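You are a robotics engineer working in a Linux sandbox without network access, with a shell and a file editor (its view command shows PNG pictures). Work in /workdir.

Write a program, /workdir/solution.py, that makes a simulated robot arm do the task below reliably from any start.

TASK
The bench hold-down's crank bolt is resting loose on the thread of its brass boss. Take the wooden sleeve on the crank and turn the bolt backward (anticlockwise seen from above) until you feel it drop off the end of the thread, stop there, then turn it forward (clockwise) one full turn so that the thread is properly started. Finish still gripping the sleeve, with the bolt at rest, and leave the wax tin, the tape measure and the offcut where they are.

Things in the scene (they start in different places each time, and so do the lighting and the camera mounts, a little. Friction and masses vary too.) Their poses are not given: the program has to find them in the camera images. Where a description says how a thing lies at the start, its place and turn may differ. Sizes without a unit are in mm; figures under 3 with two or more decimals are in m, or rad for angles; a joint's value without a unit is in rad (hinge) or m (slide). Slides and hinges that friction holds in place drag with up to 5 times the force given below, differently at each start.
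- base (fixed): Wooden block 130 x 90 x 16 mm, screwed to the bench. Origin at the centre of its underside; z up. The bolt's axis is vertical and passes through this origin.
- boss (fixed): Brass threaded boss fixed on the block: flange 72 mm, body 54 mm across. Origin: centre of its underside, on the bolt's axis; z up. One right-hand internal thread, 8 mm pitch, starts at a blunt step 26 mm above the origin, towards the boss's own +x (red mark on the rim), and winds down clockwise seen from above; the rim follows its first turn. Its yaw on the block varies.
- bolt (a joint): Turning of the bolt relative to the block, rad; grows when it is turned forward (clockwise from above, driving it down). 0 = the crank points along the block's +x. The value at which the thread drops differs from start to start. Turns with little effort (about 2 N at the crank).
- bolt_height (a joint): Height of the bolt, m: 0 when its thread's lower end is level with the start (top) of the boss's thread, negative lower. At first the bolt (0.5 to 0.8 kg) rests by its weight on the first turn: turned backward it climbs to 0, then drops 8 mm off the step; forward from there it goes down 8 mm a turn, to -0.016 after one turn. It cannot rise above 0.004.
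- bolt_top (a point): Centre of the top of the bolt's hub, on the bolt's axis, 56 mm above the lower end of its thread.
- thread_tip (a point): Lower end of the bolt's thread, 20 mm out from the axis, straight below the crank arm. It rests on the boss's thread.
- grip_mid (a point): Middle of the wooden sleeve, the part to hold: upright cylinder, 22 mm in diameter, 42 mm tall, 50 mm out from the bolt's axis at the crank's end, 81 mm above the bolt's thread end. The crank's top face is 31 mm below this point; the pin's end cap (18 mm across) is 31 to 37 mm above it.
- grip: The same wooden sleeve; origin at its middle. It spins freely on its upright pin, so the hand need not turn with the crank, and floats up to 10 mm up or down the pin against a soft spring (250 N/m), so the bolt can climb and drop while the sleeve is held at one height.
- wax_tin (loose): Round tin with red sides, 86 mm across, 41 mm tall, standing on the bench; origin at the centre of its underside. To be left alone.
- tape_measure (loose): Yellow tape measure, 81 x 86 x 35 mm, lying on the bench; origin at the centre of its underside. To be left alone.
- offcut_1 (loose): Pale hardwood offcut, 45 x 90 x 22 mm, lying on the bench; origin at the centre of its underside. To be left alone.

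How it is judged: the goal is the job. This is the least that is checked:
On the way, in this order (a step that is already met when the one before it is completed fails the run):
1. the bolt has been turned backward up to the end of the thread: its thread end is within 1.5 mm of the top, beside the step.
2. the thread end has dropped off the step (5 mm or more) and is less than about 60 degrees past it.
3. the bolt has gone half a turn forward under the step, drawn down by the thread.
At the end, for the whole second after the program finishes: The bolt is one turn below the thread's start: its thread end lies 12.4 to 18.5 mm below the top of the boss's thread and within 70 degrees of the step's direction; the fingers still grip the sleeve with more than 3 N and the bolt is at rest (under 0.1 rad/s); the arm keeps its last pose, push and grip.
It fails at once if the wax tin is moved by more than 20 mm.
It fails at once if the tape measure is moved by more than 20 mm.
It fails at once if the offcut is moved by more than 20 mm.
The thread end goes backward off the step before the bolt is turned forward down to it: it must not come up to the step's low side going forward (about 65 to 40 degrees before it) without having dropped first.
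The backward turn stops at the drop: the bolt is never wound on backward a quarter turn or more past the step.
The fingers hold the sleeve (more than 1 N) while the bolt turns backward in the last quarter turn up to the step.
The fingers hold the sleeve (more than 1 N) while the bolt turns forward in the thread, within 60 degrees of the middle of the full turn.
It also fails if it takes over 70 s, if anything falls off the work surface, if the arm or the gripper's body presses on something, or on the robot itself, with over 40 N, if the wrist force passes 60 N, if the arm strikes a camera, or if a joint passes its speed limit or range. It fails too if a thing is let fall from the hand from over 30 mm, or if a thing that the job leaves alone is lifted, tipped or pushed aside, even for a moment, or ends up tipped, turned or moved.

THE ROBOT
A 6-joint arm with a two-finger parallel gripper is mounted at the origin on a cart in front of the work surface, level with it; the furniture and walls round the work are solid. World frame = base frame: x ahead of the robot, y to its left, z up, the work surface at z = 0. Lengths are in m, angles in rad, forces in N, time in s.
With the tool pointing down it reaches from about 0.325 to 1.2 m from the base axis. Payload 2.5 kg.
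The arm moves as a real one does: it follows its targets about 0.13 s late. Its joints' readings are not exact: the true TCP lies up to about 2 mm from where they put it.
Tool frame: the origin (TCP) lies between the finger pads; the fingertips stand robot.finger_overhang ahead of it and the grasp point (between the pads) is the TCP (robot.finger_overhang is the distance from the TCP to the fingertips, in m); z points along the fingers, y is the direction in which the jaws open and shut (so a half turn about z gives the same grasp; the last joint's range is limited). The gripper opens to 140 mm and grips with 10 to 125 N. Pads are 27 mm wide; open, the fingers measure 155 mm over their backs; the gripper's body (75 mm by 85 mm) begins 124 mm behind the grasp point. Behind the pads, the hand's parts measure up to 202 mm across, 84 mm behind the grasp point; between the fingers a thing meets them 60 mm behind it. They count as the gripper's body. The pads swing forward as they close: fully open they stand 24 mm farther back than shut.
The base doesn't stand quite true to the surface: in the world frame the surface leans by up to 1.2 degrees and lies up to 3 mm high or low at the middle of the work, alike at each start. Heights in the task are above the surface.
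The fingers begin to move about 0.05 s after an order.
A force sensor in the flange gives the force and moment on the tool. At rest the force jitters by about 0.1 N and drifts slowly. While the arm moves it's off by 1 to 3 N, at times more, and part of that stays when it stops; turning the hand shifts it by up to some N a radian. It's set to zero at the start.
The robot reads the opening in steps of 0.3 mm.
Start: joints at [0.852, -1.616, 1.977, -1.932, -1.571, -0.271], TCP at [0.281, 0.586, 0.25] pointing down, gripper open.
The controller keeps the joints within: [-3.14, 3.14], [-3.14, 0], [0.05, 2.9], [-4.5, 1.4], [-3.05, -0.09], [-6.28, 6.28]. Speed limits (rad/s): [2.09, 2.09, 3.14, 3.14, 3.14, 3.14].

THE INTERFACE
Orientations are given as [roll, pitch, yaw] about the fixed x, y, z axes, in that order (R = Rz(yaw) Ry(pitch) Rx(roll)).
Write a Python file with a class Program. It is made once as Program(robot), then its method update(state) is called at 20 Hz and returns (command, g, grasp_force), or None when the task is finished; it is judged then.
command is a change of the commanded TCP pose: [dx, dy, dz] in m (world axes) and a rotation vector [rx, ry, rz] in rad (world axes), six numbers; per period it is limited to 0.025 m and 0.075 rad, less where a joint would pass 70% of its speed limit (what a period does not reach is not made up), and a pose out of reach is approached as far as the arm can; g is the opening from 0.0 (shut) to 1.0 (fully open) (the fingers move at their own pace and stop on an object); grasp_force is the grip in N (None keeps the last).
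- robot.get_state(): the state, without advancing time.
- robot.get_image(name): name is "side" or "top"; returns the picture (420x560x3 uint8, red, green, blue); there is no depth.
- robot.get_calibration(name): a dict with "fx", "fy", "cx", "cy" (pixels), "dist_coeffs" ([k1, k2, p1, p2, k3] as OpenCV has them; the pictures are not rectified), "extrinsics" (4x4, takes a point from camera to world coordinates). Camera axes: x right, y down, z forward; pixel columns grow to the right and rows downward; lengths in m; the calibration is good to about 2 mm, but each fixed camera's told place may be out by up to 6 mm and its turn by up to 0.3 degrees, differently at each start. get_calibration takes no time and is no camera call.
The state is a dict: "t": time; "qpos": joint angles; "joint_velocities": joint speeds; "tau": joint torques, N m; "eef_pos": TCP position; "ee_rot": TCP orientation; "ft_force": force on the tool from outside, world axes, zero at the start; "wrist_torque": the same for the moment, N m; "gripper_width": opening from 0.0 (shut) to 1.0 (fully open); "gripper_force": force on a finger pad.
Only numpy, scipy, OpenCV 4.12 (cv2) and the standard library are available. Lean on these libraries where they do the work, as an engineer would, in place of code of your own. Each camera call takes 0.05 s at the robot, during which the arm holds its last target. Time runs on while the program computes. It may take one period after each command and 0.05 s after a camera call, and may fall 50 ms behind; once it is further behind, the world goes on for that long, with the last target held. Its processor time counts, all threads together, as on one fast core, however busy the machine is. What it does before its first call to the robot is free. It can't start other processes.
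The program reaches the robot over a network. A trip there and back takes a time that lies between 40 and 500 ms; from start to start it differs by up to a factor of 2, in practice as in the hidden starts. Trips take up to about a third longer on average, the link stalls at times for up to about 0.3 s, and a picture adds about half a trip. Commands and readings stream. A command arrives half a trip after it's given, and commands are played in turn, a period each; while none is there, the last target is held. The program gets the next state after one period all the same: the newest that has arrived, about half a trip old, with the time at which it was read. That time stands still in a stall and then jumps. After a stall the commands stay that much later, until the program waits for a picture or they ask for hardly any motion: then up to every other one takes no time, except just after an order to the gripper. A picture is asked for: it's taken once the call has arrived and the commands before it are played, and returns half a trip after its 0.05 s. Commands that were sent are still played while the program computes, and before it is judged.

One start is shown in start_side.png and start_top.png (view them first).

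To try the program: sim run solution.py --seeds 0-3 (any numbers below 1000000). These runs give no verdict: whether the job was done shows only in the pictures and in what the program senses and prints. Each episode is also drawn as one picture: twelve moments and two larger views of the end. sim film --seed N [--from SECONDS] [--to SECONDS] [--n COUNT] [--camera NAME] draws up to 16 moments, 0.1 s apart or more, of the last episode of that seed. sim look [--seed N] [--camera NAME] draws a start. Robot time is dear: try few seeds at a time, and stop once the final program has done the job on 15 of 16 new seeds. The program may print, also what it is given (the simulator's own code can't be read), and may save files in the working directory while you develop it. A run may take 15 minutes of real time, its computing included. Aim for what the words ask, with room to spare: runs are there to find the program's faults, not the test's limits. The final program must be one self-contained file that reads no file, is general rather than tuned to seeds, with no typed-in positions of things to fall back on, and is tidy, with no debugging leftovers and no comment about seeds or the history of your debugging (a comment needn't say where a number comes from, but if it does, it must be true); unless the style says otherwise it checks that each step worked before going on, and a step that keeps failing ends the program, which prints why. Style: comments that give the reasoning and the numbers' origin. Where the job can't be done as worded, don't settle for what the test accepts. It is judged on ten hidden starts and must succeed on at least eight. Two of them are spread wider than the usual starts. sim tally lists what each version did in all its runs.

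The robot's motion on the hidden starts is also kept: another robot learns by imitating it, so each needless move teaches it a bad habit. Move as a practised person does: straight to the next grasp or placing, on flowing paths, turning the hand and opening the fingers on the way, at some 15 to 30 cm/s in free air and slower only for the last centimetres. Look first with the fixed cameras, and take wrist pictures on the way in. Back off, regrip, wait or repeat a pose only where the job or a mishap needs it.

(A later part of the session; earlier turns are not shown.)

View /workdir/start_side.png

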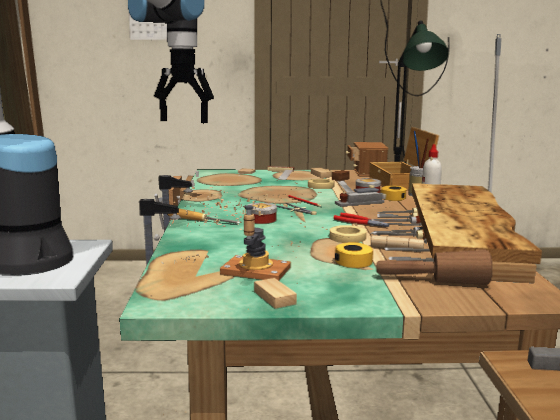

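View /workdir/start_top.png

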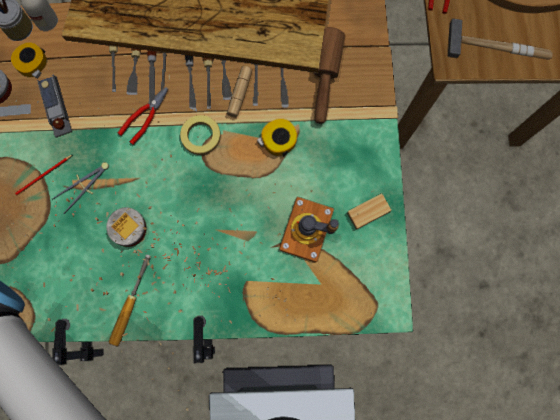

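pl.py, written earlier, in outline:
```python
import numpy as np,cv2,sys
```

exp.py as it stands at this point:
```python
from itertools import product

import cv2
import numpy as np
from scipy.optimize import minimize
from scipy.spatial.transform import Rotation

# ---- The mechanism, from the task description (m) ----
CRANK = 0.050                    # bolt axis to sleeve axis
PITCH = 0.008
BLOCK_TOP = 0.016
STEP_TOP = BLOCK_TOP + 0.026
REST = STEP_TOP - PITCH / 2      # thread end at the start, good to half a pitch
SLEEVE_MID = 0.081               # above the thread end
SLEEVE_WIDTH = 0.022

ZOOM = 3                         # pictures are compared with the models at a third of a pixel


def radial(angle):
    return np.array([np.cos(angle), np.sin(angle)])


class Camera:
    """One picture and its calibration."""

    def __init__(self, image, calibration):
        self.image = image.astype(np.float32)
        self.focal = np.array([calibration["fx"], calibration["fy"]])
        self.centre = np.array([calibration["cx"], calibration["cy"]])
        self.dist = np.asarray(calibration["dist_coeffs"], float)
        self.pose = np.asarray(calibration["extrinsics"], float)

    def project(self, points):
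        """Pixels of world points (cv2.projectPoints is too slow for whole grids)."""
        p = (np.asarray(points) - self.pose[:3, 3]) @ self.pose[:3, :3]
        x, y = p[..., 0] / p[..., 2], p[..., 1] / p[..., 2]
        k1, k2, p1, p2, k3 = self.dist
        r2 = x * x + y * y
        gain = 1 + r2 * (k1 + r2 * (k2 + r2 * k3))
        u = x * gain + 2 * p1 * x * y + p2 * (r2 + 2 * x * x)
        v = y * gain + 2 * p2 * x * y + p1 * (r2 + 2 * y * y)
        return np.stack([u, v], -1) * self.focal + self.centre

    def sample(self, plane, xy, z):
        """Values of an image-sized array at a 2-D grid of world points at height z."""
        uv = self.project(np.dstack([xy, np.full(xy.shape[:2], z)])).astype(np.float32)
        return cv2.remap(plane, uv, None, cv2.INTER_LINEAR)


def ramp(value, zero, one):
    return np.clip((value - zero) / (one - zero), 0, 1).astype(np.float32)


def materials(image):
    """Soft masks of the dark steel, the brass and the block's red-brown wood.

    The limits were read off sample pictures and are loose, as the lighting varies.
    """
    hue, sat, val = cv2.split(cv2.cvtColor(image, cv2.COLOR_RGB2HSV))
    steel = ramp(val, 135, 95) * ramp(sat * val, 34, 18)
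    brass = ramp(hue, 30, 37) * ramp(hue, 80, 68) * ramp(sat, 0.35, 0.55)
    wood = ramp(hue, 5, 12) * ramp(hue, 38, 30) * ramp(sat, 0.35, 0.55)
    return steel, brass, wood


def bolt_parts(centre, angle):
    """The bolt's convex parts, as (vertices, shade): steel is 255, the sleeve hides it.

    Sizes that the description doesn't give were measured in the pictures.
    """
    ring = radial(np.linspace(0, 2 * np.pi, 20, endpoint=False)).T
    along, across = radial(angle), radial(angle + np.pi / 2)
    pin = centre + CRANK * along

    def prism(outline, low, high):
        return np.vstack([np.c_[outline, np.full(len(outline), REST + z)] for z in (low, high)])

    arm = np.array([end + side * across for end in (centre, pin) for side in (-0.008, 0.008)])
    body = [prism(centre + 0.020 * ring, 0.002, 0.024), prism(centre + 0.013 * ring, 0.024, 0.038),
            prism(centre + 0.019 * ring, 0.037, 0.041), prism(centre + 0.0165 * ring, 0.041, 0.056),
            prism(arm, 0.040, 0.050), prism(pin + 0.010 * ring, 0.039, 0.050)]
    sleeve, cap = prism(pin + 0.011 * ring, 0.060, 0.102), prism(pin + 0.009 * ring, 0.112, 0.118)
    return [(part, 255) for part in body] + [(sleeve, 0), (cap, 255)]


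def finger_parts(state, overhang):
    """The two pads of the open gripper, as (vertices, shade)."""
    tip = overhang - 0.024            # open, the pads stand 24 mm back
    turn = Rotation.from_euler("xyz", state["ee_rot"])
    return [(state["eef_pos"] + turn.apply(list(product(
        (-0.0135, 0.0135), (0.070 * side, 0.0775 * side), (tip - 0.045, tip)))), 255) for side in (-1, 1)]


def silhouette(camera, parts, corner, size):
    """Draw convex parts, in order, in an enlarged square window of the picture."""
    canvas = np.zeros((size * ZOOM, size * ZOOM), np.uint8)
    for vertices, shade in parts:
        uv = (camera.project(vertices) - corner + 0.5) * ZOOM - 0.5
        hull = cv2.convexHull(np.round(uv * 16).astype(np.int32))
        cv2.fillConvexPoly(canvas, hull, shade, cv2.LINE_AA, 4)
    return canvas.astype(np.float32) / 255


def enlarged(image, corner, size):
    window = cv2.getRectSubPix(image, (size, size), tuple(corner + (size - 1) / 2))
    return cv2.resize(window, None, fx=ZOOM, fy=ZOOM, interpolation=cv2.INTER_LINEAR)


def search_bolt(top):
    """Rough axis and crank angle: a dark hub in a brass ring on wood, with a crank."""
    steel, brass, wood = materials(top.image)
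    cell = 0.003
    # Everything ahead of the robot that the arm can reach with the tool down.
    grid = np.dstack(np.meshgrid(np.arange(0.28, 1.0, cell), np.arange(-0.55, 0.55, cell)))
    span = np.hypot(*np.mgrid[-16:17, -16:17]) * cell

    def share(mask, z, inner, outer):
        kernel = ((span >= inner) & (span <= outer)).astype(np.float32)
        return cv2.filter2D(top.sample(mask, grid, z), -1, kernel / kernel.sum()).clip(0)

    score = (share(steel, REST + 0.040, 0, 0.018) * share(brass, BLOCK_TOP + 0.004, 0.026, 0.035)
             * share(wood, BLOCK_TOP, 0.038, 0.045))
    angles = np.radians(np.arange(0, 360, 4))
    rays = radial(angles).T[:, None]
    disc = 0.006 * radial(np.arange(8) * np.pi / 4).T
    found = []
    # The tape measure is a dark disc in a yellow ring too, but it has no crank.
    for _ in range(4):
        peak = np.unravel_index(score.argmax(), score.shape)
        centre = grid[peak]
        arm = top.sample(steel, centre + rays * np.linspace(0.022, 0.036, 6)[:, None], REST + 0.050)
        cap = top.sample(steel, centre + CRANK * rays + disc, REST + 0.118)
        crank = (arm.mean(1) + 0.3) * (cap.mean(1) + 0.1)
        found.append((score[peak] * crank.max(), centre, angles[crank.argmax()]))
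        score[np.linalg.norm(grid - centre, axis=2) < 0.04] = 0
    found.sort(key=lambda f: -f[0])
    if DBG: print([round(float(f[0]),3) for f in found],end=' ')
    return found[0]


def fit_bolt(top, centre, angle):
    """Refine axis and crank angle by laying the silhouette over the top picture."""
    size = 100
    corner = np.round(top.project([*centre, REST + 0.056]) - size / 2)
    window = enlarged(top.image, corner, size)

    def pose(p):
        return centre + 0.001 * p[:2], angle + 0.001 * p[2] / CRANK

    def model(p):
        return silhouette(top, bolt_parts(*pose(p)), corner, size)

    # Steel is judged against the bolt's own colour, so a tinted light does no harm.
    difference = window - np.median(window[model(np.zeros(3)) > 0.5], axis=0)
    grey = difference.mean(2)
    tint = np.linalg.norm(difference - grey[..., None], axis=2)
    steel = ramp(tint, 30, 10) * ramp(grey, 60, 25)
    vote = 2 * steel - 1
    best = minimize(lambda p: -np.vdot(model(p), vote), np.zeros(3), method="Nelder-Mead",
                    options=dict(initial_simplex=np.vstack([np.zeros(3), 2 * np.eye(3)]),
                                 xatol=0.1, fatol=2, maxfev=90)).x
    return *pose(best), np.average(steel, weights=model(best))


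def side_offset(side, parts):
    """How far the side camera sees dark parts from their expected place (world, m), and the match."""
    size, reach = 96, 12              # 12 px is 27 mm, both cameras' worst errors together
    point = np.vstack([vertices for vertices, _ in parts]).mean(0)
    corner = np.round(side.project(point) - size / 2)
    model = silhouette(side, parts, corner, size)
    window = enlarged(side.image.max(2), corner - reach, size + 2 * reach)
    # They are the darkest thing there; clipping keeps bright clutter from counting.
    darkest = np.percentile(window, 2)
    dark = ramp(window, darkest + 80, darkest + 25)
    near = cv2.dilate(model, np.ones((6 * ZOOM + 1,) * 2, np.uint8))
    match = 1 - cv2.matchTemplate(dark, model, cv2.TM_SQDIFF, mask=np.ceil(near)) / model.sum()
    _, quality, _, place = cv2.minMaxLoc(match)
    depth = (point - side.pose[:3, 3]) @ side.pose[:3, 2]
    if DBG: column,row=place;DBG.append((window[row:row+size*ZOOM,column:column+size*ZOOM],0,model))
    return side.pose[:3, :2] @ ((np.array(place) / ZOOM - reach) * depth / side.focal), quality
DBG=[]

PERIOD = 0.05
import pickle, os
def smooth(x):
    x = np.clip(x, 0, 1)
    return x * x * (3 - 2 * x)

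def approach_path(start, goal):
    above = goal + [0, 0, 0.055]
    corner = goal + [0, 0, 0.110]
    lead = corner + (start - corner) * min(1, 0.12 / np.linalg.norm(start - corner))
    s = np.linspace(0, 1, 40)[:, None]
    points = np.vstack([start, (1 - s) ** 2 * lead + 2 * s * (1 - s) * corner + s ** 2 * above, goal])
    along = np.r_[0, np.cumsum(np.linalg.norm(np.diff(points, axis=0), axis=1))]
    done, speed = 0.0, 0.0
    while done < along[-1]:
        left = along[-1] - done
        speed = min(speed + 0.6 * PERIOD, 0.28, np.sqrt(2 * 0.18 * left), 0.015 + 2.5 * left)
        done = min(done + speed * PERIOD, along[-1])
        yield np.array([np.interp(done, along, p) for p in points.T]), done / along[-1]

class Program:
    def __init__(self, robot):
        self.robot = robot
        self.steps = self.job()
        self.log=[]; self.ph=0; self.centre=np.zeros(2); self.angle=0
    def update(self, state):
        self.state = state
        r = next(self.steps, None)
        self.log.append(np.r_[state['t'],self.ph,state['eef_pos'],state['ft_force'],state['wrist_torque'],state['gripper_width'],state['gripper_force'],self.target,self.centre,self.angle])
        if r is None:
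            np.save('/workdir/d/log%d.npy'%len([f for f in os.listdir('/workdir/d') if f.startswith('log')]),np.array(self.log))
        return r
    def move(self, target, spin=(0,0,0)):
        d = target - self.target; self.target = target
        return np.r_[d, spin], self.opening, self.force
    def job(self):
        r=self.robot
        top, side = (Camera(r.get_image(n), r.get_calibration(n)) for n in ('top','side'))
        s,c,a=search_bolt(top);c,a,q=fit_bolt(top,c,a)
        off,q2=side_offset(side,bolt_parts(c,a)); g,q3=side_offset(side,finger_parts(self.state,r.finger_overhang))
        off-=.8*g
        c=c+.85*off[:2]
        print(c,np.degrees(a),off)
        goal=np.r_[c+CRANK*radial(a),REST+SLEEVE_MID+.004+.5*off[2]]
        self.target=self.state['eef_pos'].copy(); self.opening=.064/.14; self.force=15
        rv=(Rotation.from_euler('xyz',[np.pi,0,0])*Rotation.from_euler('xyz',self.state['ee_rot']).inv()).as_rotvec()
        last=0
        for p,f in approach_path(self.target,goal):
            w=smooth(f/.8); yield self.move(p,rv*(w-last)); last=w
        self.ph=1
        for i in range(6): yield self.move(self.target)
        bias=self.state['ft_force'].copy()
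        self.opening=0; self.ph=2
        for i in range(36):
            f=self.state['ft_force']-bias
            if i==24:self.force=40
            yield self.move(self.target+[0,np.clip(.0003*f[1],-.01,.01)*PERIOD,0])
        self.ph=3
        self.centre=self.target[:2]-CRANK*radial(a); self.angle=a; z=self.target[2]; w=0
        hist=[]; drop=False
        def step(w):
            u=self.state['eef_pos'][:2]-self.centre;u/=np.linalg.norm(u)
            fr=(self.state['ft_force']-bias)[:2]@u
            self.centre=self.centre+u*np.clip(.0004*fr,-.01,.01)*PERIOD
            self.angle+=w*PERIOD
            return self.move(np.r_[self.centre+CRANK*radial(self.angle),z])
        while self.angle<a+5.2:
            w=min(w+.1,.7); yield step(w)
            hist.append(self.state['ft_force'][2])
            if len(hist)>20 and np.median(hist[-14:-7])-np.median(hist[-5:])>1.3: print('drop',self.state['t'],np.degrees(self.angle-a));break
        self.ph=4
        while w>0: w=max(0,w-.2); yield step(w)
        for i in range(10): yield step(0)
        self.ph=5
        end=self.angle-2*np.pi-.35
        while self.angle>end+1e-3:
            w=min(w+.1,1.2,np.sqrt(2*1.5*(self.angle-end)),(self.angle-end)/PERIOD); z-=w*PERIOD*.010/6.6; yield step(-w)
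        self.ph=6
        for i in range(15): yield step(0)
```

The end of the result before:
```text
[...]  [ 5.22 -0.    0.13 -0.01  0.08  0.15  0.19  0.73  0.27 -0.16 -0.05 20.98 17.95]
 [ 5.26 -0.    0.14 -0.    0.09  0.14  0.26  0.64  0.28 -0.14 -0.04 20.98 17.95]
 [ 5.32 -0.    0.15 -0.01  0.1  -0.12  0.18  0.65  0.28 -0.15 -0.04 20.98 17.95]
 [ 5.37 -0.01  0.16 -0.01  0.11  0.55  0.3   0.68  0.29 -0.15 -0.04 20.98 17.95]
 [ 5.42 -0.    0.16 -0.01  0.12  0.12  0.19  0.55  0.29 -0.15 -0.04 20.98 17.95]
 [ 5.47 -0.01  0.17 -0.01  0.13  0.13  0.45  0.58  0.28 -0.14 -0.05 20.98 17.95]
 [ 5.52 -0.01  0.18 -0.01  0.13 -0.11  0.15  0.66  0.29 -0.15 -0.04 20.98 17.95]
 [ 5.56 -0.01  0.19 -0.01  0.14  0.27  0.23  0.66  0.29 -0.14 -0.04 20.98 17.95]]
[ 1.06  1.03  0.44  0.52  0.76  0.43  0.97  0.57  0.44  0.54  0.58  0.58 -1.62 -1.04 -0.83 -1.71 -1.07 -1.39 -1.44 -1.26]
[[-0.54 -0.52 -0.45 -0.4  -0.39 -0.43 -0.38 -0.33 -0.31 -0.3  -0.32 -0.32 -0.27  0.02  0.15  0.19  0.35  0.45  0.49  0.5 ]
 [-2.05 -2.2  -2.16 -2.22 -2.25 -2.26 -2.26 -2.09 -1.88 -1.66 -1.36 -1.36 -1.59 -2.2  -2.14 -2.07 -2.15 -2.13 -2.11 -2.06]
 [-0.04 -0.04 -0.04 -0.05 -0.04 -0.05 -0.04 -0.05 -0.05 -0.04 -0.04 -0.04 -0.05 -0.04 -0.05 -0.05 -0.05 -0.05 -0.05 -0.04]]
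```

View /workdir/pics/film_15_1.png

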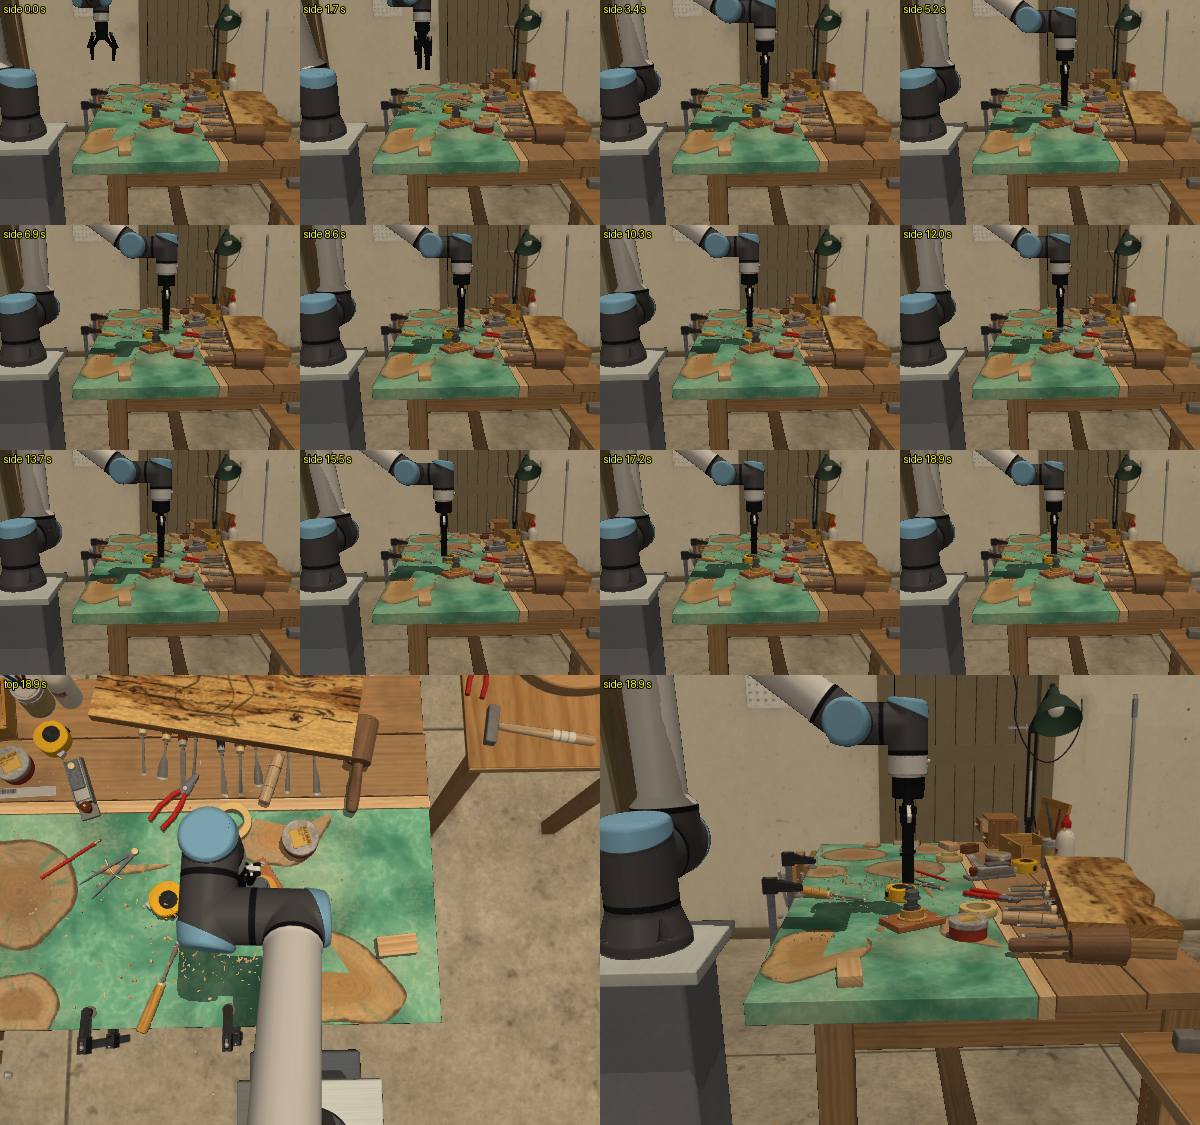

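```bash
cd /workdir; cat > an2.py <<'E'
import numpy as np,sys,cv2
from pl import panel
o=[]
for k in sys.argv[1:]:
    L=np.load(f'd/log{k}.npy');M=L[(L[:,1]>=3)];M=M[np.r_[True,np.diff(M[:,0])>0]];f=M[:,7];t=M[:,0]
    def st(a,b): return np.array([f[i-a-b+1:i-b+1].mean()-f[i-b+1:i+1].mean() if i>=a+b else 0 for i in range(len(f))])
    o.append(np.vstack([panel(t,[f],['fz'+k],M[:,1]),panel(t,[st(16,6),st(16,12)],['16/6','16/12'],M[:,1]),panel(t,[(M[:,4]-M[0,4]).clip(-.001,.001)*1e3],['z'],M[:,1])]))
if len(o)%2:o.append(o[0]*0)
cv2.imwrite('pics/pl.png',np.vstack([np.hstack(o[i:i+2]) for i in range(0,len(o),2)]))
E
python3 an2.py 0 1 2
```

View /workdir/pics/pl.png

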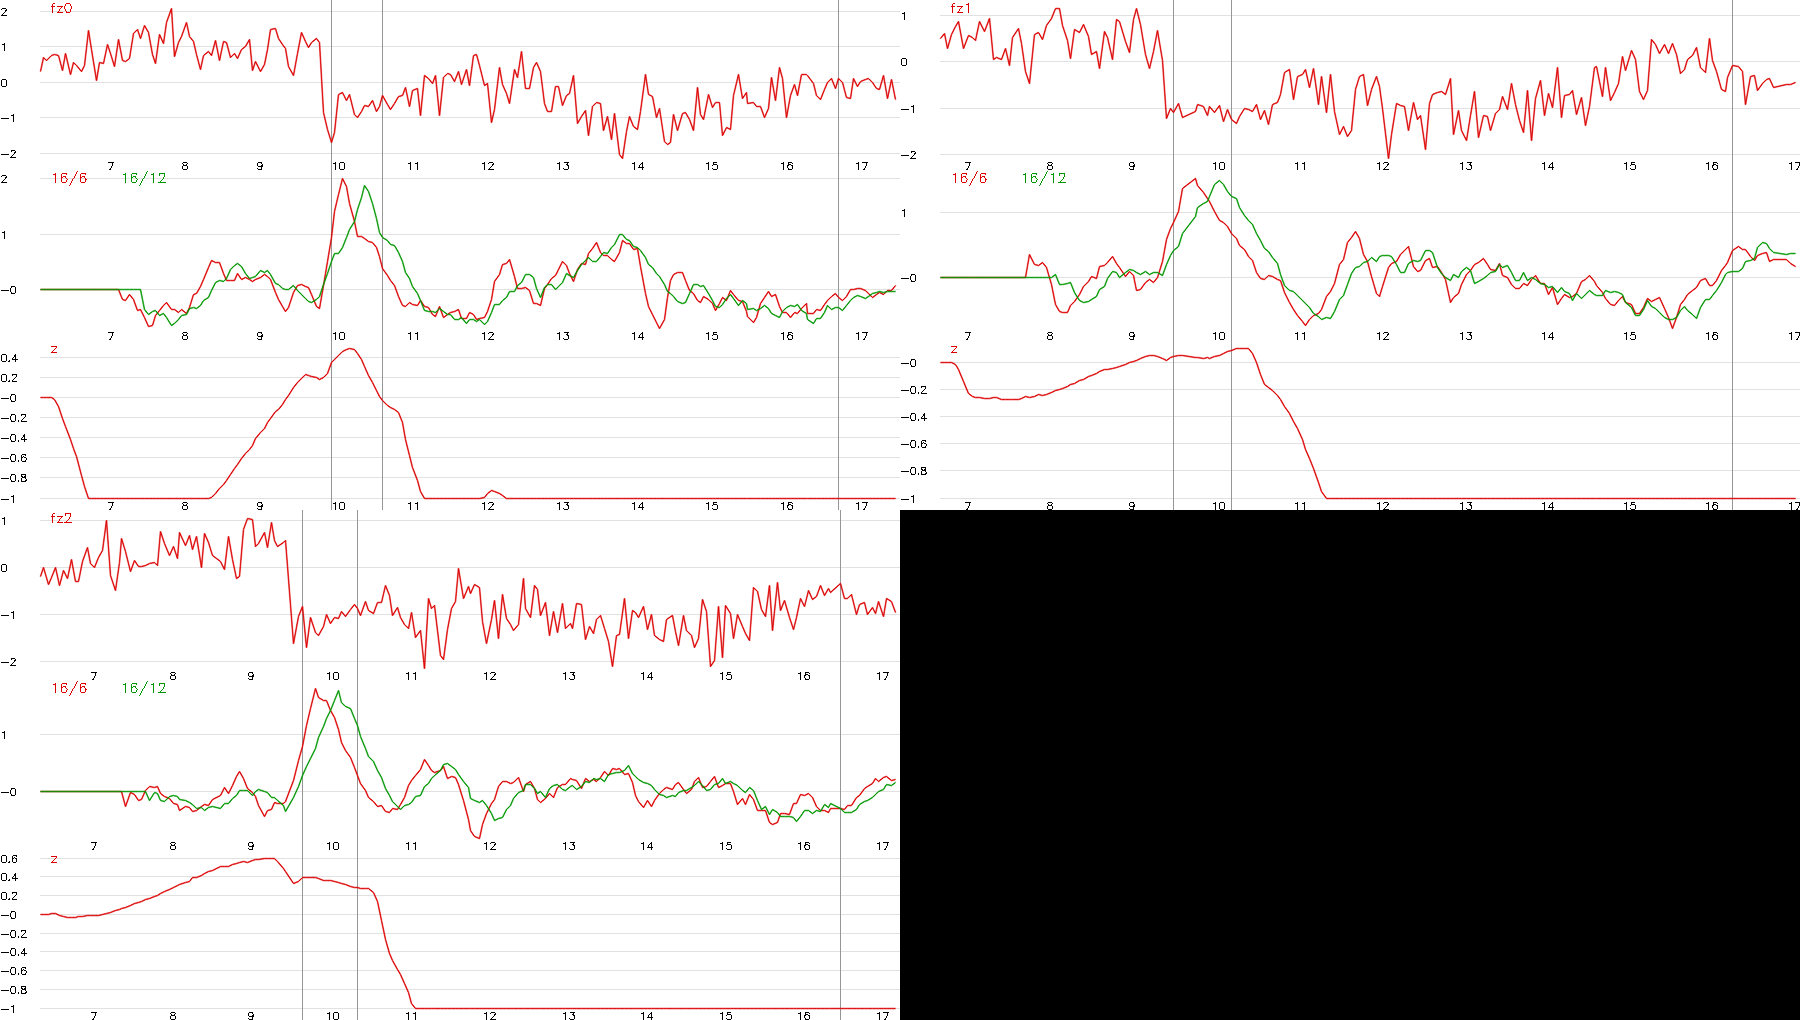

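```bash
cd /workdir; cat > solution.py <<'E'
"""Start the hold-down's crank bolt in its thread.

Find the crank in the fixed cameras, take the sleeve from above, turn backward
until the wrist feels the bolt drop, stop, and turn one full turn forward.
Angles are world angles about z, so backward (anticlockwise) is positive.
"""
from collections import deque
from itertools import product

import cv2
import numpy as np
from scipy.optimize import least_squares, minimize
from scipy.spatial.transform import Rotation

# From the task description (m, s).
PERIOD = 0.05
CRANK = 0.050                    # bolt axis to sleeve axis
PITCH = 0.008
BLOCK_TOP = 0.016
REST = BLOCK_TOP + 0.026 - PITCH / 2   # thread end at the start, good to half a pitch
HUB_TOP = 0.056                  # above the thread end
SLEEVE_MID = 0.081               # above the thread end
SLEEVE_WIDTH = 0.022
STROKE = 0.140
DROP_FORCE = 250 * PITCH         # the sleeve's spring pulls down 2 N more after the drop

ZOOM = 3                 # models are compared with the pictures at a third of a pixel
OPENING = 0.064          # 21 mm clear on each side; a camera may be out by 13 mm
TOUCH_FORCE = 10         # the gripper's least, while the hand centres on the sleeve
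HOLD_FORCE = 40          # four times the crank's worst drag
FINGER_GIVE = 3e-5       # m/N of side load that the joints don't see, fitted to trial turns
BACK_SPEED = 0.7         # rad/s: the half second it takes to feel the drop and stop is 20 degrees
FORWARD_SPEED = 1.5      # rad/s
SIDE_LOAD_LIMIT = 35     # N: far over the crank's drag, well under the wrist's 60 N
TRIES = 3


class Failed(Exception):
    """A step didn't work; the message says why."""


def radial(angle):
    return np.array([np.cos(angle), np.sin(angle)])


def wrap(angle):
    return (angle + np.pi) % (2 * np.pi) - np.pi


def ramp(value, zero, one):
    return np.clip((value - zero) / (one - zero), 0, 1)


# ---------------------------------------------------------------- seeing

class Picture:
    """One picture with its camera's calibration."""

    def __init__(self, image, calibration):
        self.image = image.astype(np.float32)
        self.focal = np.array([calibration["fx"], calibration["fy"]])
        self.centre = np.array([calibration["cx"], calibration["cy"]])
        self.dist = np.asarray(calibration["dist_coeffs"], float)
        self.pose = np.asarray(calibration["extrinsics"], float)

    def project(self, points):
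        """Pixels of world points (cv2.projectPoints also builds Jacobians: slow for grids)."""
        p = (np.asarray(points) - self.pose[:3, 3]) @ self.pose[:3, :3]
        x, y = p[..., 0] / p[..., 2], p[..., 1] / p[..., 2]
        k1, k2, p1, p2, k3 = self.dist
        r2 = x * x + y * y
        gain = 1 + r2 * (k1 + r2 * (k2 + r2 * k3))
        u = x * gain + 2 * p1 * x * y + p2 * (r2 + 2 * x * x)
        v = y * gain + 2 * p2 * x * y + p1 * (r2 + 2 * y * y)
        return np.stack([u, v], -1) * self.focal + self.centre

    def sample(self, mask, xy, z):
        """Values of a picture-sized mask at a 2-D array of world points at height z."""
        uv = self.project(np.dstack([xy, np.full(xy.shape[:2], z)])).astype(np.float32)
        return cv2.remap(mask, uv, None, cv2.INTER_LINEAR)


class Window:
    """An enlarged square of a picture round a world point, and models drawn to match it."""

    def __init__(self, picture, point, size):
        self.picture = picture
        self.corner = np.round(picture.project(point) - size / 2)
        patch = cv2.getRectSubPix(picture.image, (size, size), tuple(self.corner + (size - 1) / 2))
        self.image = cv2.resize(patch, None, fx=ZOOM, fy=ZOOM, interpolation=cv2.INTER_LINEAR)

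    def draw(self, parts, shift=0.0):
        """Silhouette of convex parts, given as (vertices, shade) and painted in order."""
        canvas = np.zeros(self.image.shape[:2], np.uint8)
        for vertices, shade in parts:
            uv = (self.picture.project(vertices + shift) - self.corner + 0.5) * ZOOM - 0.5
            hull = cv2.convexHull(np.round(uv * 16).astype(np.int32))
            cv2.fillConvexPoly(canvas, hull, 255 * shade, cv2.LINE_AA, 4)
        return canvas.astype(np.float32) / 255

    def steel(self, model):
        """Soft mask of the colour found under the model: unlike fixed limits it follows the light."""
        difference = self.image - np.median(self.image[model > 0.5], axis=0)
        grey = difference.mean(2)
        tint = np.linalg.norm(difference - grey[..., None], axis=2)
        return ramp(tint, 30, 10) * ramp(grey, 60, 25)


def prism(outline, low, high):
    return np.vstack([np.c_[outline, np.full(len(outline), z)] for z in (low, high)])


def cylinder(centre, radius, low, high):
    return prism(centre + radius * radial(np.arange(20) * np.pi / 10).T, low, high)


def bolt_parts(centre, angle, lift=0.0):
    """The bolt's dark steel (shade 1) and the sleeve that hides some of it (shade 0).

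    Sizes that the description doesn't give were measured in the pictures.
    """
    z = REST + lift
    pin = centre + CRANK * radial(angle)
    across = 0.008 * radial(angle + np.pi / 2)
    arm = np.array([centre - across, centre + across, pin - across, pin + across])
    return [(cylinder(centre, 0.020, REST + 0.002, z + 0.024), 1),    # thread above the boss
            (cylinder(centre, 0.013, z + 0.024, z + 0.038), 1),       # neck
            (cylinder(centre, 0.019, z + 0.037, z + 0.041), 1),       # collar
            (cylinder(centre, 0.0165, z + 0.041, z + HUB_TOP), 1),    # hub
            (prism(arm, z + 0.040, z + 0.050), 1),
            (cylinder(pin, 0.010, z + 0.039, z + 0.050), 1),          # arm's end
            (cylinder(pin, 0.011, z + 0.060, z + 0.102), 0),          # sleeve
            (cylinder(pin, 0.009, z + 0.112, z + 0.118), 1)]          # cap


def pad_parts(state, overhang):
    """The ends of the two fingers, fully open (they then stand 24 mm back)."""
    tip = overhang - 0.024
    turn = Rotation.from_euler("xyz", state["ee_rot"])
    boxes = [product((-0.0135, 0.0135), (0.070 * s, 0.0775 * s), (tip - 0.045, tip)) for s in (-1, 1)]
    return [(state["eef_pos"] + turn.apply(list(box)), 1) for box in boxes]


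def search_bolt(top):
    """Score, rough axis and crank angle of the best dark hub in a brass ring on red-brown wood."""
    # Colour limits read off sample pictures, kept loose because the lighting varies.
    hue, sat, val = cv2.split(cv2.cvtColor(top.image, cv2.COLOR_RGB2HSV))
    steel = ramp(val, 135, 95) * ramp(sat * val, 34, 18)
    brass = ramp(hue, 30, 37) * ramp(hue, 80, 68) * ramp(sat, 0.35, 0.55)
    wood = ramp(hue, 5, 12) * ramp(hue, 38, 30) * ramp(sat, 0.35, 0.55)
    cell = 0.003
    grid = np.dstack(np.meshgrid(np.arange(0.28, 1.0, cell), np.arange(-0.55, 0.55, cell)))
    span = np.hypot(*np.mgrid[-16:17, -16:17]) * cell

    def share(mask, z, inner, outer):
        kernel = ((span >= inner) & (span <= outer)).astype(np.float32)
        return cv2.filter2D(top.sample(mask, grid, z), -1, kernel / kernel.sum()).clip(0)

    score = (share(steel, REST + 0.040, 0, 0.018) * share(brass, BLOCK_TOP + 0.004, 0.026, 0.035)
             * share(wood, BLOCK_TOP, 0.038, 0.045))
    angles = np.radians(np.arange(0, 360, 4))
    rays = radial(angles).T[:, None]
    disc = 0.006 * radial(np.arange(8) * np.pi / 4).T
    found = []
    # A tape measure is a dark disc in a yellow ring too, but it has no arm and cap.
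    for _ in range(4):
        peak = np.unravel_index(score.argmax(), score.shape)
        centre = grid[peak]
        arm = top.sample(steel, centre + rays * np.linspace(0.022, 0.036, 6)[:, None], REST + 0.050)
        cap = top.sample(steel, centre + CRANK * rays + disc, REST + 0.118)
        crank = (arm.mean(1) + 0.3) * (cap.mean(1) + 0.1)
        found.append((score[peak] * crank.max(), centre, angles[crank.argmax()]))
        score[np.linalg.norm(grid - centre, axis=2) < 0.04] = 0
    return max(found, key=lambda candidate: candidate[0])


def fit_bolt(top, centre, angle):
    """Refined axis and crank angle, and the share of the silhouette that lies on steel."""
    window = Window(top, [*centre, REST + HUB_TOP], 100)

    def pose(p):                      # all three parameters in mm
        return centre + 0.001 * p[:2], angle + 0.001 * p[2] / CRANK

    def model(p):
        return window.draw(bolt_parts(*pose(p)))

    steel = window.steel(model(np.zeros(3)))
    vote = 2 * steel - 1
    best = minimize(lambda p: -np.vdot(model(p), vote), np.zeros(3), method="Nelder-Mead",
                    options=dict(initial_simplex=np.vstack([np.zeros(3), 2 * np.eye(3)]),
                                 xatol=0.1, fatol=2, maxfev=90)).x
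    return *pose(best), np.average(steel, weights=model(best))


def side_offset(side, parts):
    """How far from their given place the side camera sees dark parts (world, m), and the match."""
    reach = 12                        # px, about 27 mm: both cameras' worst errors together
    point = np.vstack([vertices for vertices, _ in parts]).mean(0)
    window = Window(side, point, 96 + 2 * reach)
    inner = slice(reach * ZOOM, -reach * ZOOM)
    model = window.draw(parts)[inner, inner]
    # The parts are the darkest thing there; clipping keeps bright clutter from counting.
    value = window.image.max(2)
    darkest = float(np.percentile(value, 2))
    dark = ramp(value, darkest + 80, darkest + 25)
    near = np.ceil(cv2.dilate(model, np.ones((6 * ZOOM + 1,) * 2, np.uint8)))
    misfit, _, place, _ = cv2.minMaxLoc(cv2.matchTemplate(dark, model, cv2.TM_SQDIFF, mask=near))
    depth = (point - side.pose[:3, 3]) @ side.pose[:3, 2]
    shift = (np.array(place) / ZOOM - reach) * depth / side.focal
    return side.pose[:3, :2] @ shift, 1 - misfit / model.sum()


def bolt_lift(side, centre, angle, offset):
    """The bolt's height in the side picture, or nan if it can't be made out.

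    offset is side_offset's for the bolt at the start. Only differences between
    two such heights are used, so the camera's own error drops out.
    """
    window = Window(side, np.r_[centre, REST + 0.040] + offset, 72)
    # The black fingers would pass for steel, so all round and above the sleeve is left out.
    hand = cylinder(centre + CRANK * radial(angle), 0.024, REST + 0.060, REST + 0.2)
    counted = 1 - window.draw([(hand, 1)], offset)
    steel = window.steel(window.draw(bolt_parts(centre, angle)[:2], offset))
    vote = (2 * steel - 1) * counted
    lifts = np.arange(-0.022, 0.012, 0.0005)
    models = [window.draw(bolt_parts(centre, angle, lift), offset) for lift in lifts]
    best = np.argmax([np.vdot(model, vote) for model in models])
    clear = 0 < best < len(lifts) - 1 and np.average(steel, weights=models[best] * counted) > 0.7
    return lifts[best] if clear else np.nan


# ---------------------------------------------------------------- feeling

class CrankCircle:
    """The circle that the hand has to follow, learnt from where the crank lets it go.

    The crank is stiffer than the arm, so the measured TCP lies on the true circle
    even when the target doesn't. The cameras only give the first guess.
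    """

    def __init__(self, centre):
        self.guess = self.centre = centre
        self.points = deque(maxlen=80)

    def add(self, position, force):
        point = position + FINGER_GIVE * force
        if self.points and np.linalg.norm(point - self.points[-1]) < 0.001:
            return
        self.points.append(point)
        points = np.array(self.points)

        def misfit(centre):           # a point is trusted to 0.3 mm, the guess to 6 mm
            return np.r_[(np.linalg.norm(points - centre, axis=1) - CRANK) / 0.0003,
                         (centre - self.guess) / 0.006]

        self.centre = least_squares(misfit, self.centre, method="lm").x

    def angle(self, position, near):
        """Crank angle for a hand position, unwrapped to lie closest to near."""
        x, y = position[:2] - self.centre
        return near + wrap(np.arctan2(y, x) - near)


def force_fall(lift_forces, split):
    """By how much the upward force fell at a sample. The means over 0.8 s beat down the noise."""
    return np.mean(lift_forces[max(0, split - 16):split]) - np.mean(lift_forces[split:])


# ---------------------------------------------------------------- moving

def travel(points):
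    """(position, share done) each period along a polyline: 28 cm/s, easing off at the end."""
    along = np.r_[0, np.cumsum(np.linalg.norm(np.diff(points, axis=0), axis=1))]
    done = speed = 0.0
    while done < along[-1]:
        left = along[-1] - done
        speed = min(speed + 0.6 * PERIOD, 0.28, np.sqrt(2 * 0.2 * left), 0.02 + 3 * left)
        done = min(done + speed * PERIOD, along[-1])
        yield np.array([np.interp(done, along, axis) for axis in points.T]), done / along[-1]


def swoop(start, goal):
    """A straight run that bends into a descent, upright before the fingertips pass the cap."""
    upright, corner = goal + [0, 0, 0.055], goal + [0, 0, 0.110]
    bend = corner + (start - corner) * min(0.9, 0.12 / np.linalg.norm(start - corner))
    s = np.linspace(0, 1, 40)[:, None]
    return np.vstack([start, (1 - s) ** 2 * bend + 2 * s * (1 - s) * corner + s ** 2 * upright, goal])


def jaw_direction(angle):
    """Close along the crank or square to it: aslant, the sleeve would roll off the pads.

    Of the two, take the one nearer the world's y. Only the top camera measures y
    well, so that is the less certain direction, and the jaws gather it in.
    """
    quarter = np.pi / 2
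    return quarter + (angle + quarter / 2) % quarter - quarter / 2


class Program:
    """Each step is a generator that yields one command a period."""

    def __init__(self, robot):
        self.robot = robot
        self.steps = self.job()
        self.state = None
        self.target = self.attitude = None      # the commanded pose
        self.opening, self.grip = STROKE, TOUCH_FORCE
        self.bias = np.zeros(3)                 # the force sensor's reading with the hand free
        self.seen = None                        # axis, side offset and height of the bolt as seen
        self.circle = None
        self.aim = self.rate = 0.0              # commanded crank angle and its rate

    def update(self, state):
        self.state = state
        try:
            return next(self.steps, None)
        except Failed as reason:
            print("Stopped:", reason)
            return None

    def job(self):
        self.target = np.array(self.state["eef_pos"])
        self.attitude = Rotation.from_euler("xyz", self.state["ee_rot"])
        start = yield from self.take_sleeve()
        step, lift = yield from self.turn_back(start)
        yield from self.turn_forward(start, step)
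        self.check_started(step, lift)

    # -- basics

    def force(self):
        return np.asarray(self.state["ft_force"]) - self.bias

    def width(self):
        return self.state["gripper_width"] * STROKE

    def picture(self, name):
        return Picture(self.robot.get_image(name), self.robot.get_calibration(name))

    def command(self, target, attitude=None):
        attitude = self.attitude if attitude is None else attitude
        change = np.r_[target - self.target, (attitude * self.attitude.inv()).as_rotvec()]
        self.target, self.attitude = target, attitude
        return change, self.opening / STROKE, self.grip

    def follow(self, points, attitude):
        """Travel along a path; the hand has finished turning at 80% of the way."""
        first = self.attitude
        turn = (attitude * first.inv()).as_rotvec()
        for position, done in travel(points):
            eased = 0.5 - 0.5 * np.cos(np.pi * ramp(done, 0, 0.8))
            yield self.command(position, Rotation.from_rotvec(turn * eased) * first)

    # -- taking the sleeve

    def take_sleeve(self):
        """Look, reach and grip; returns the crank angle."""
        home, home_attitude = self.target, self.attitude
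        for attempt in range(1, TRIES + 1):
            goal, angle = self.locate()
            jaw = jaw_direction(angle)
            try:
                yield from self.reach(goal, jaw)
                yield from self.close(radial(jaw))
            except Failed as reason:
                if attempt == TRIES:
                    raise
                print("Trying again:", reason)
                yield from self.withdraw(home, home_attitude)
            else:
                self.circle = CrankCircle(self.target[:2] - CRANK * radial(angle))
                self.aim = angle
                return angle

    def locate(self):
        """Where the TCP must go to hold the sleeve, and the crank angle."""
        for _ in range(TRIES):
            top, side = self.picture("top"), self.picture("side")
            score, centre, angle = search_bolt(top)
            centre, angle, cover = fit_bolt(top, centre, angle)
            # In sample pictures the bolt scored over 0.5 and covered over 0.8.
            if score > 0.1 and cover > 0.65:
                break
        else:
            raise Failed("the top camera doesn't show the crank bolt")
        offset, bolt_match = side_offset(side, bolt_parts(centre, angle))
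        error, pad_match = side_offset(side, pad_parts(self.state, self.robot.finger_overhang))
        self.seen = centre, offset, bolt_lift(side, centre, angle, offset)
        if bolt_match < 0.4:
            correction = np.zeros(3)
        elif pad_match < 0.4:
            correction = offset * [0.5, 0, 0]     # two equally doubtful cameras: meet halfway
        else:
            # The fingers' place is known, so their offset is the side camera's own error.
            # The part of it that comes from its turn is smaller at the nearer bolt.
            # What remains is weighed against the top camera (x) and the told height (z).
            correction = (offset - 0.85 * error) * [0.85, 0, 0.5]
        # 4 mm above the sleeve's middle the fingertips clear the hub by 10 mm.
        goal = np.r_[centre + CRANK * radial(angle), REST + SLEEVE_MID + 0.004] + correction
        print(f"Sleeve at {goal.round(4)}, crank at {np.degrees(wrap(angle)):.0f} deg")
        return goal, angle

    def reach(self, goal, jaw):
        self.opening, self.grip = OPENING, TOUCH_FORCE
        attitude = Rotation.from_euler("xyz", [np.pi, 0, jaw - np.pi / 2])
        for command in self.follow(swoop(self.target, goal), attitude):
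            if self.target[2] > goal[2] + 0.055:
                self.bias = np.array(self.state["ft_force"])
            elif self.force()[2] > 12:            # moving, the sensor is off by a few N
                yield command
                raise Failed("a finger met something on the way down")
            yield command

    def close(self, jaw):
        """Close gently, give way to the finger that touches first, then grip firmly."""
        free = []
        for self.opening in np.linspace(OPENING, 0.016, 10):
            if self.width() > OPENING - 0.010:
                free.append(self.state["ft_force"])
                self.bias = np.median(free, axis=0)
            yield self.command(self.target)
        self.opening = 0.0
        for _ in range(80):
            push = self.force()[:2] @ jaw
            gap = self.width() - SLEEVE_WIDTH
            if gap < -0.008:
                raise Failed("the fingers closed on nothing")
            if gap < 0.001 and self.state["gripper_force"] > 3 and abs(push) < 6:
                break
            # Gains low enough for the arm's 8 N/mm behind a third of a second of delay.
            speed = 0.0003 * push + (np.sign(push) * max(gap, 0) if abs(push) > 4 else 0)
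            yield self.command(self.target + np.r_[jaw, 0] * np.clip(speed, -0.02, 0.02) * PERIOD)
        else:
            raise Failed("the fingers didn't settle on the sleeve")
        self.grip = HOLD_FORCE
        for _ in range(30):
            yield self.command(self.target)
            if self.state["gripper_force"] > HOLD_FORCE / 2:
                return
        raise Failed("the grip didn't build up")

    def withdraw(self, home, attitude):
        """Let go and return to where the arm doesn't hide the bench from the top camera."""
        self.opening = OPENING
        for _ in range(8):
            yield self.command(self.target)
        clear = self.target[2] + 0.06
        for command in self.follow(swoop(home, self.target)[::-1], attitude):
            yield command
            if self.target[2] > clear:
                self.opening = STROKE
        for _ in range(12):
            yield self.command(self.target)

    # -- turning

    def crank(self, rate, height=None):
        """One period's command along the circle, the rate changing by at most 3 rad/s^2."""
        if self.state["gripper_force"] < 3 or self.width() < SLEEVE_WIDTH - 0.008:
            raise Failed("the sleeve slipped out of the fingers")
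        load = self.force()[:2]
        if np.linalg.norm(load) > SIDE_LOAD_LIMIT:
            raise Failed("the crank is jammed")
        self.circle.add(self.state["eef_pos"][:2], load)
        self.rate += np.clip(rate - self.rate, -3 * PERIOD, 3 * PERIOD)
        # Going on from the last target keeps the path smooth when the centre is revised.
        self.aim = self.circle.angle(self.target, self.aim) + self.rate * PERIOD
        radius = np.linalg.norm(self.target[:2] - self.circle.centre)
        radius += np.clip(0.5 * (CRANK - radius), -0.0006, 0.0006)
        height = self.target[2] if height is None else height
        return self.command(np.r_[self.circle.centre + radius * radial(self.aim), height])

    def angle(self):
        return self.circle.angle(self.state["eef_pos"], self.aim)

    def halt(self):
        """Brake, and hold until fresh readings show the hand at rest."""
        last = self.state
        for _ in range(40):
            yield self.crank(0)
            elapsed = self.state["t"] - last["t"]
            if elapsed > 0.04:
                speed = np.linalg.norm(self.state["eef_pos"] - last["eef_pos"]) / elapsed
                if abs(self.rate) < 1e-6 and speed < 0.002 and abs(self.angle() - self.aim) < 0.1:
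                    return
                last = self.state
        raise Failed("the crank didn't come to rest where it was sent")

    def turn_back(self, start):
        """Turn backward at one height until the drop; returns its angle and the height seen after."""
        forces, places, times = [], [], []

        def note():
            if not times or self.state["t"] > times[-1]:      # a stalled link repeats its reading
                times.append(self.state["t"])
                forces.append(self.force()[2])
                places.append(self.state["eef_pos"])

        checked = 0
        while self.aim < start + 2 * np.pi + 0.5:             # the step lies within one turn
            # The first 20 degrees are slower, while the circle's centre is being learnt.
            yield self.crank(BACK_SPEED * (0.3 + 0.7 * ramp(self.aim - start, 0, 0.35)))
            note()
            count = len(forces)
            # A needless stop costs little and a missed drop the job, so stop at under half the fall.
            if count < max(14, checked + 6) or force_fall(forces, count - 6) < 0.43 * DROP_FORCE:
                continue
            for command in self.halt():
                yield command
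                note()
            split = max(range(count - 8, count), key=lambda i: force_fall(forces, i))
            fall = force_fall(forces, split)
            # Without a drop the bolt would only have climbed the thread since the first picture.
            lift = self.seen_lift()
            sunk = self.seen[2] + PITCH * (self.angle() - start) / (2 * np.pi) - lift
            step = self.circle.angle(places[split], self.aim)
            print(f"After {np.degrees(step - start):.0f} deg back the force fell {fall:.2f} N and the "
                  f"bolt {1000 * sunk:.1f} mm; stopped {np.degrees(self.angle() - step):.0f} deg on")
            if np.nanmean([fall / DROP_FORCE, np.clip(sunk / PITCH, 0, 1)]) > 0.5:
                return step, lift
            checked = len(forces)
        yield from self.halt()
        raise Failed("no drop was felt in a whole turn backward")

    def turn_forward(self, start, step):
        """One full turn on from the step, sinking so that the sleeve ends in mid-float."""
        first, end, height = self.aim, step - 2 * np.pi, self.target[2]
        sink = 2 * PITCH - PITCH * (step - start) / (2 * np.pi)
        while self.aim > end + 0.005:
            left = self.aim - end
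            rate = min(FORWARD_SPEED, np.sqrt(2 * 1.5 * left))      # brakes at 1.5 rad/s^2
            yield self.crank(-rate, height - sink * ramp(self.aim, first, end))
        yield from self.halt()

    def seen_lift(self):
        centre, offset, _ = self.seen
        return bolt_lift(self.picture("side"), centre, self.angle(), offset)

    def check_started(self, step, lift):
        """A bolt in its thread has been drawn down a pitch; one riding on top has not."""
        drawn = lift - self.seen_lift()
        if drawn < PITCH / 2:
            raise Failed(f"the turn drew the bolt down by only {1000 * drawn:.1f} mm")
        print(f"Turned {np.degrees(step - self.angle()):.0f} deg forward from the step; the bolt went down "
              f"{1000 * drawn:.1f} mm; grip {self.state['gripper_force']:.0f} N")
E
cat > wrap.py <<'E'

import os,pickle
_P=Program
class Program(_P):
    def __init__(s,r):
        super().__init__(r); s.log=[]; s.pics=[]; s.ph=0
    def picture(s,n):
        p=super().picture(n); s.pics.append((n,p.image.astype(np.uint8),s.robot.get_calibration(n),s.state,s.seen,s.angle() if s.circle else None)); return p
    def close(s,j): s.ph=2; return super().close(j)
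    def reach(s,*a):
        yield from super().reach(*a); s.ph=1; 
    def turn_back(s,a): s.ph=3; return super().turn_back(a)
    def halt(s): s.ph=4 if s.ph<5 else 6; return super().halt()
    def turn_forward(s,*a): s.ph=5; return super().turn_forward(*a)
    def update(s,st):
        r=super().update(st)
        s.log.append(np.r_[st['t'],s.ph,st['eef_pos'],s.force(),st['wrist_torque'],st['gripper_width'],st['gripper_force'],s.target,s.circle.centre if s.circle else [0,0],s.aim])
        if r is None:
            k='%d'%(s.seen[0][0]*1e4)
            np.save('/workdir/d/log%s.npy'%k,np.array(s.log)); pickle.dump(s.pics,open('/workdir/d/p%s.pk'%k,'wb')); print('log',k)
        return r
E
cat solution.py wrap.py > exp.py; sim run exp.py --seeds 1-4
```

```text
seed 1: ran (16.59 s, 0.46 s of it while the program computed)
  peaks (forces smoothed over 0.04 s; joint_speed as a share of its limit): {'wrist_N': 5.4, 'joint_speed': 0.31}
  printed:
    Sleeve at [0.6081 0.0711 0.1231], crank at -45 deg
    After 144 deg back the force fell 1.75 N and the bolt 10.1 mm; stopped 17 deg on
    Turned 360 deg forward from the step; the bolt went down 8.5 mm; grip 45 N
    log 5711
seed 2: ran (16.42 s, 0.31 s of it while the program computed)
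  peaks (forces smoothed over 0.04 s; joint_speed as a share of its limit): {'wrist_N': 5.27, 'joint_speed': 0.27}
  printed:
    Sleeve at [ 0.61   -0.0846  0.123 ], crank at -84 deg
    After 94 deg back the force fell 1.90 N and the bolt 3.6 mm; stopped 21 deg on
    Turned 360 deg forward from the step; the bolt went down 8.0 mm; grip 45 N
    log 6092
seed 3: ran (17.57 s, 0.24 s of it while the program computed)
  peaks (forces smoothed over 0.04 s; joint_speed as a share of its limit): {'wrist_N': 19.47, 'joint_speed': 0.31}
  printed:
    Sleeve at [ 0.4852 -0.0287  0.1246], crank at -83 deg
    After 137 deg back the force fell 1.44 N and the bolt 4.5 mm; stopped 23 deg on
    Turned 360 deg forward from the step; the bolt went down 8.0 mm; grip 45 N
    log 4795
seed 4: ran (17.81 s, 0.2 s of it while the program computed)
  peaks (forces smoothed over 0.04 s; joint_speed as a share of its limit): {'wrist_N': 6.34, 'joint_speed': 0.29}
  printed:
    Sleeve at [ 0.5216 -0.0288  0.1226], crank at -127 deg
    After 148 deg back the force fell 1.72 N and the bolt 7.8 mm; stopped 24 deg on
    Turned 360 deg forward from the step; the bolt went down 8.5 mm; grip 45 N
    log 5463
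seed 1 drawn, picture: /workdir/pics/film_19_1.png
seed 2 drawn, picture: /workdir/pics/film_19_2.png
seed 3 drawn, picture: /workdir/pics/film_19_3.png
seed 4 drawn, picture: /workdir/pics/film_19_4.png
4 run
```

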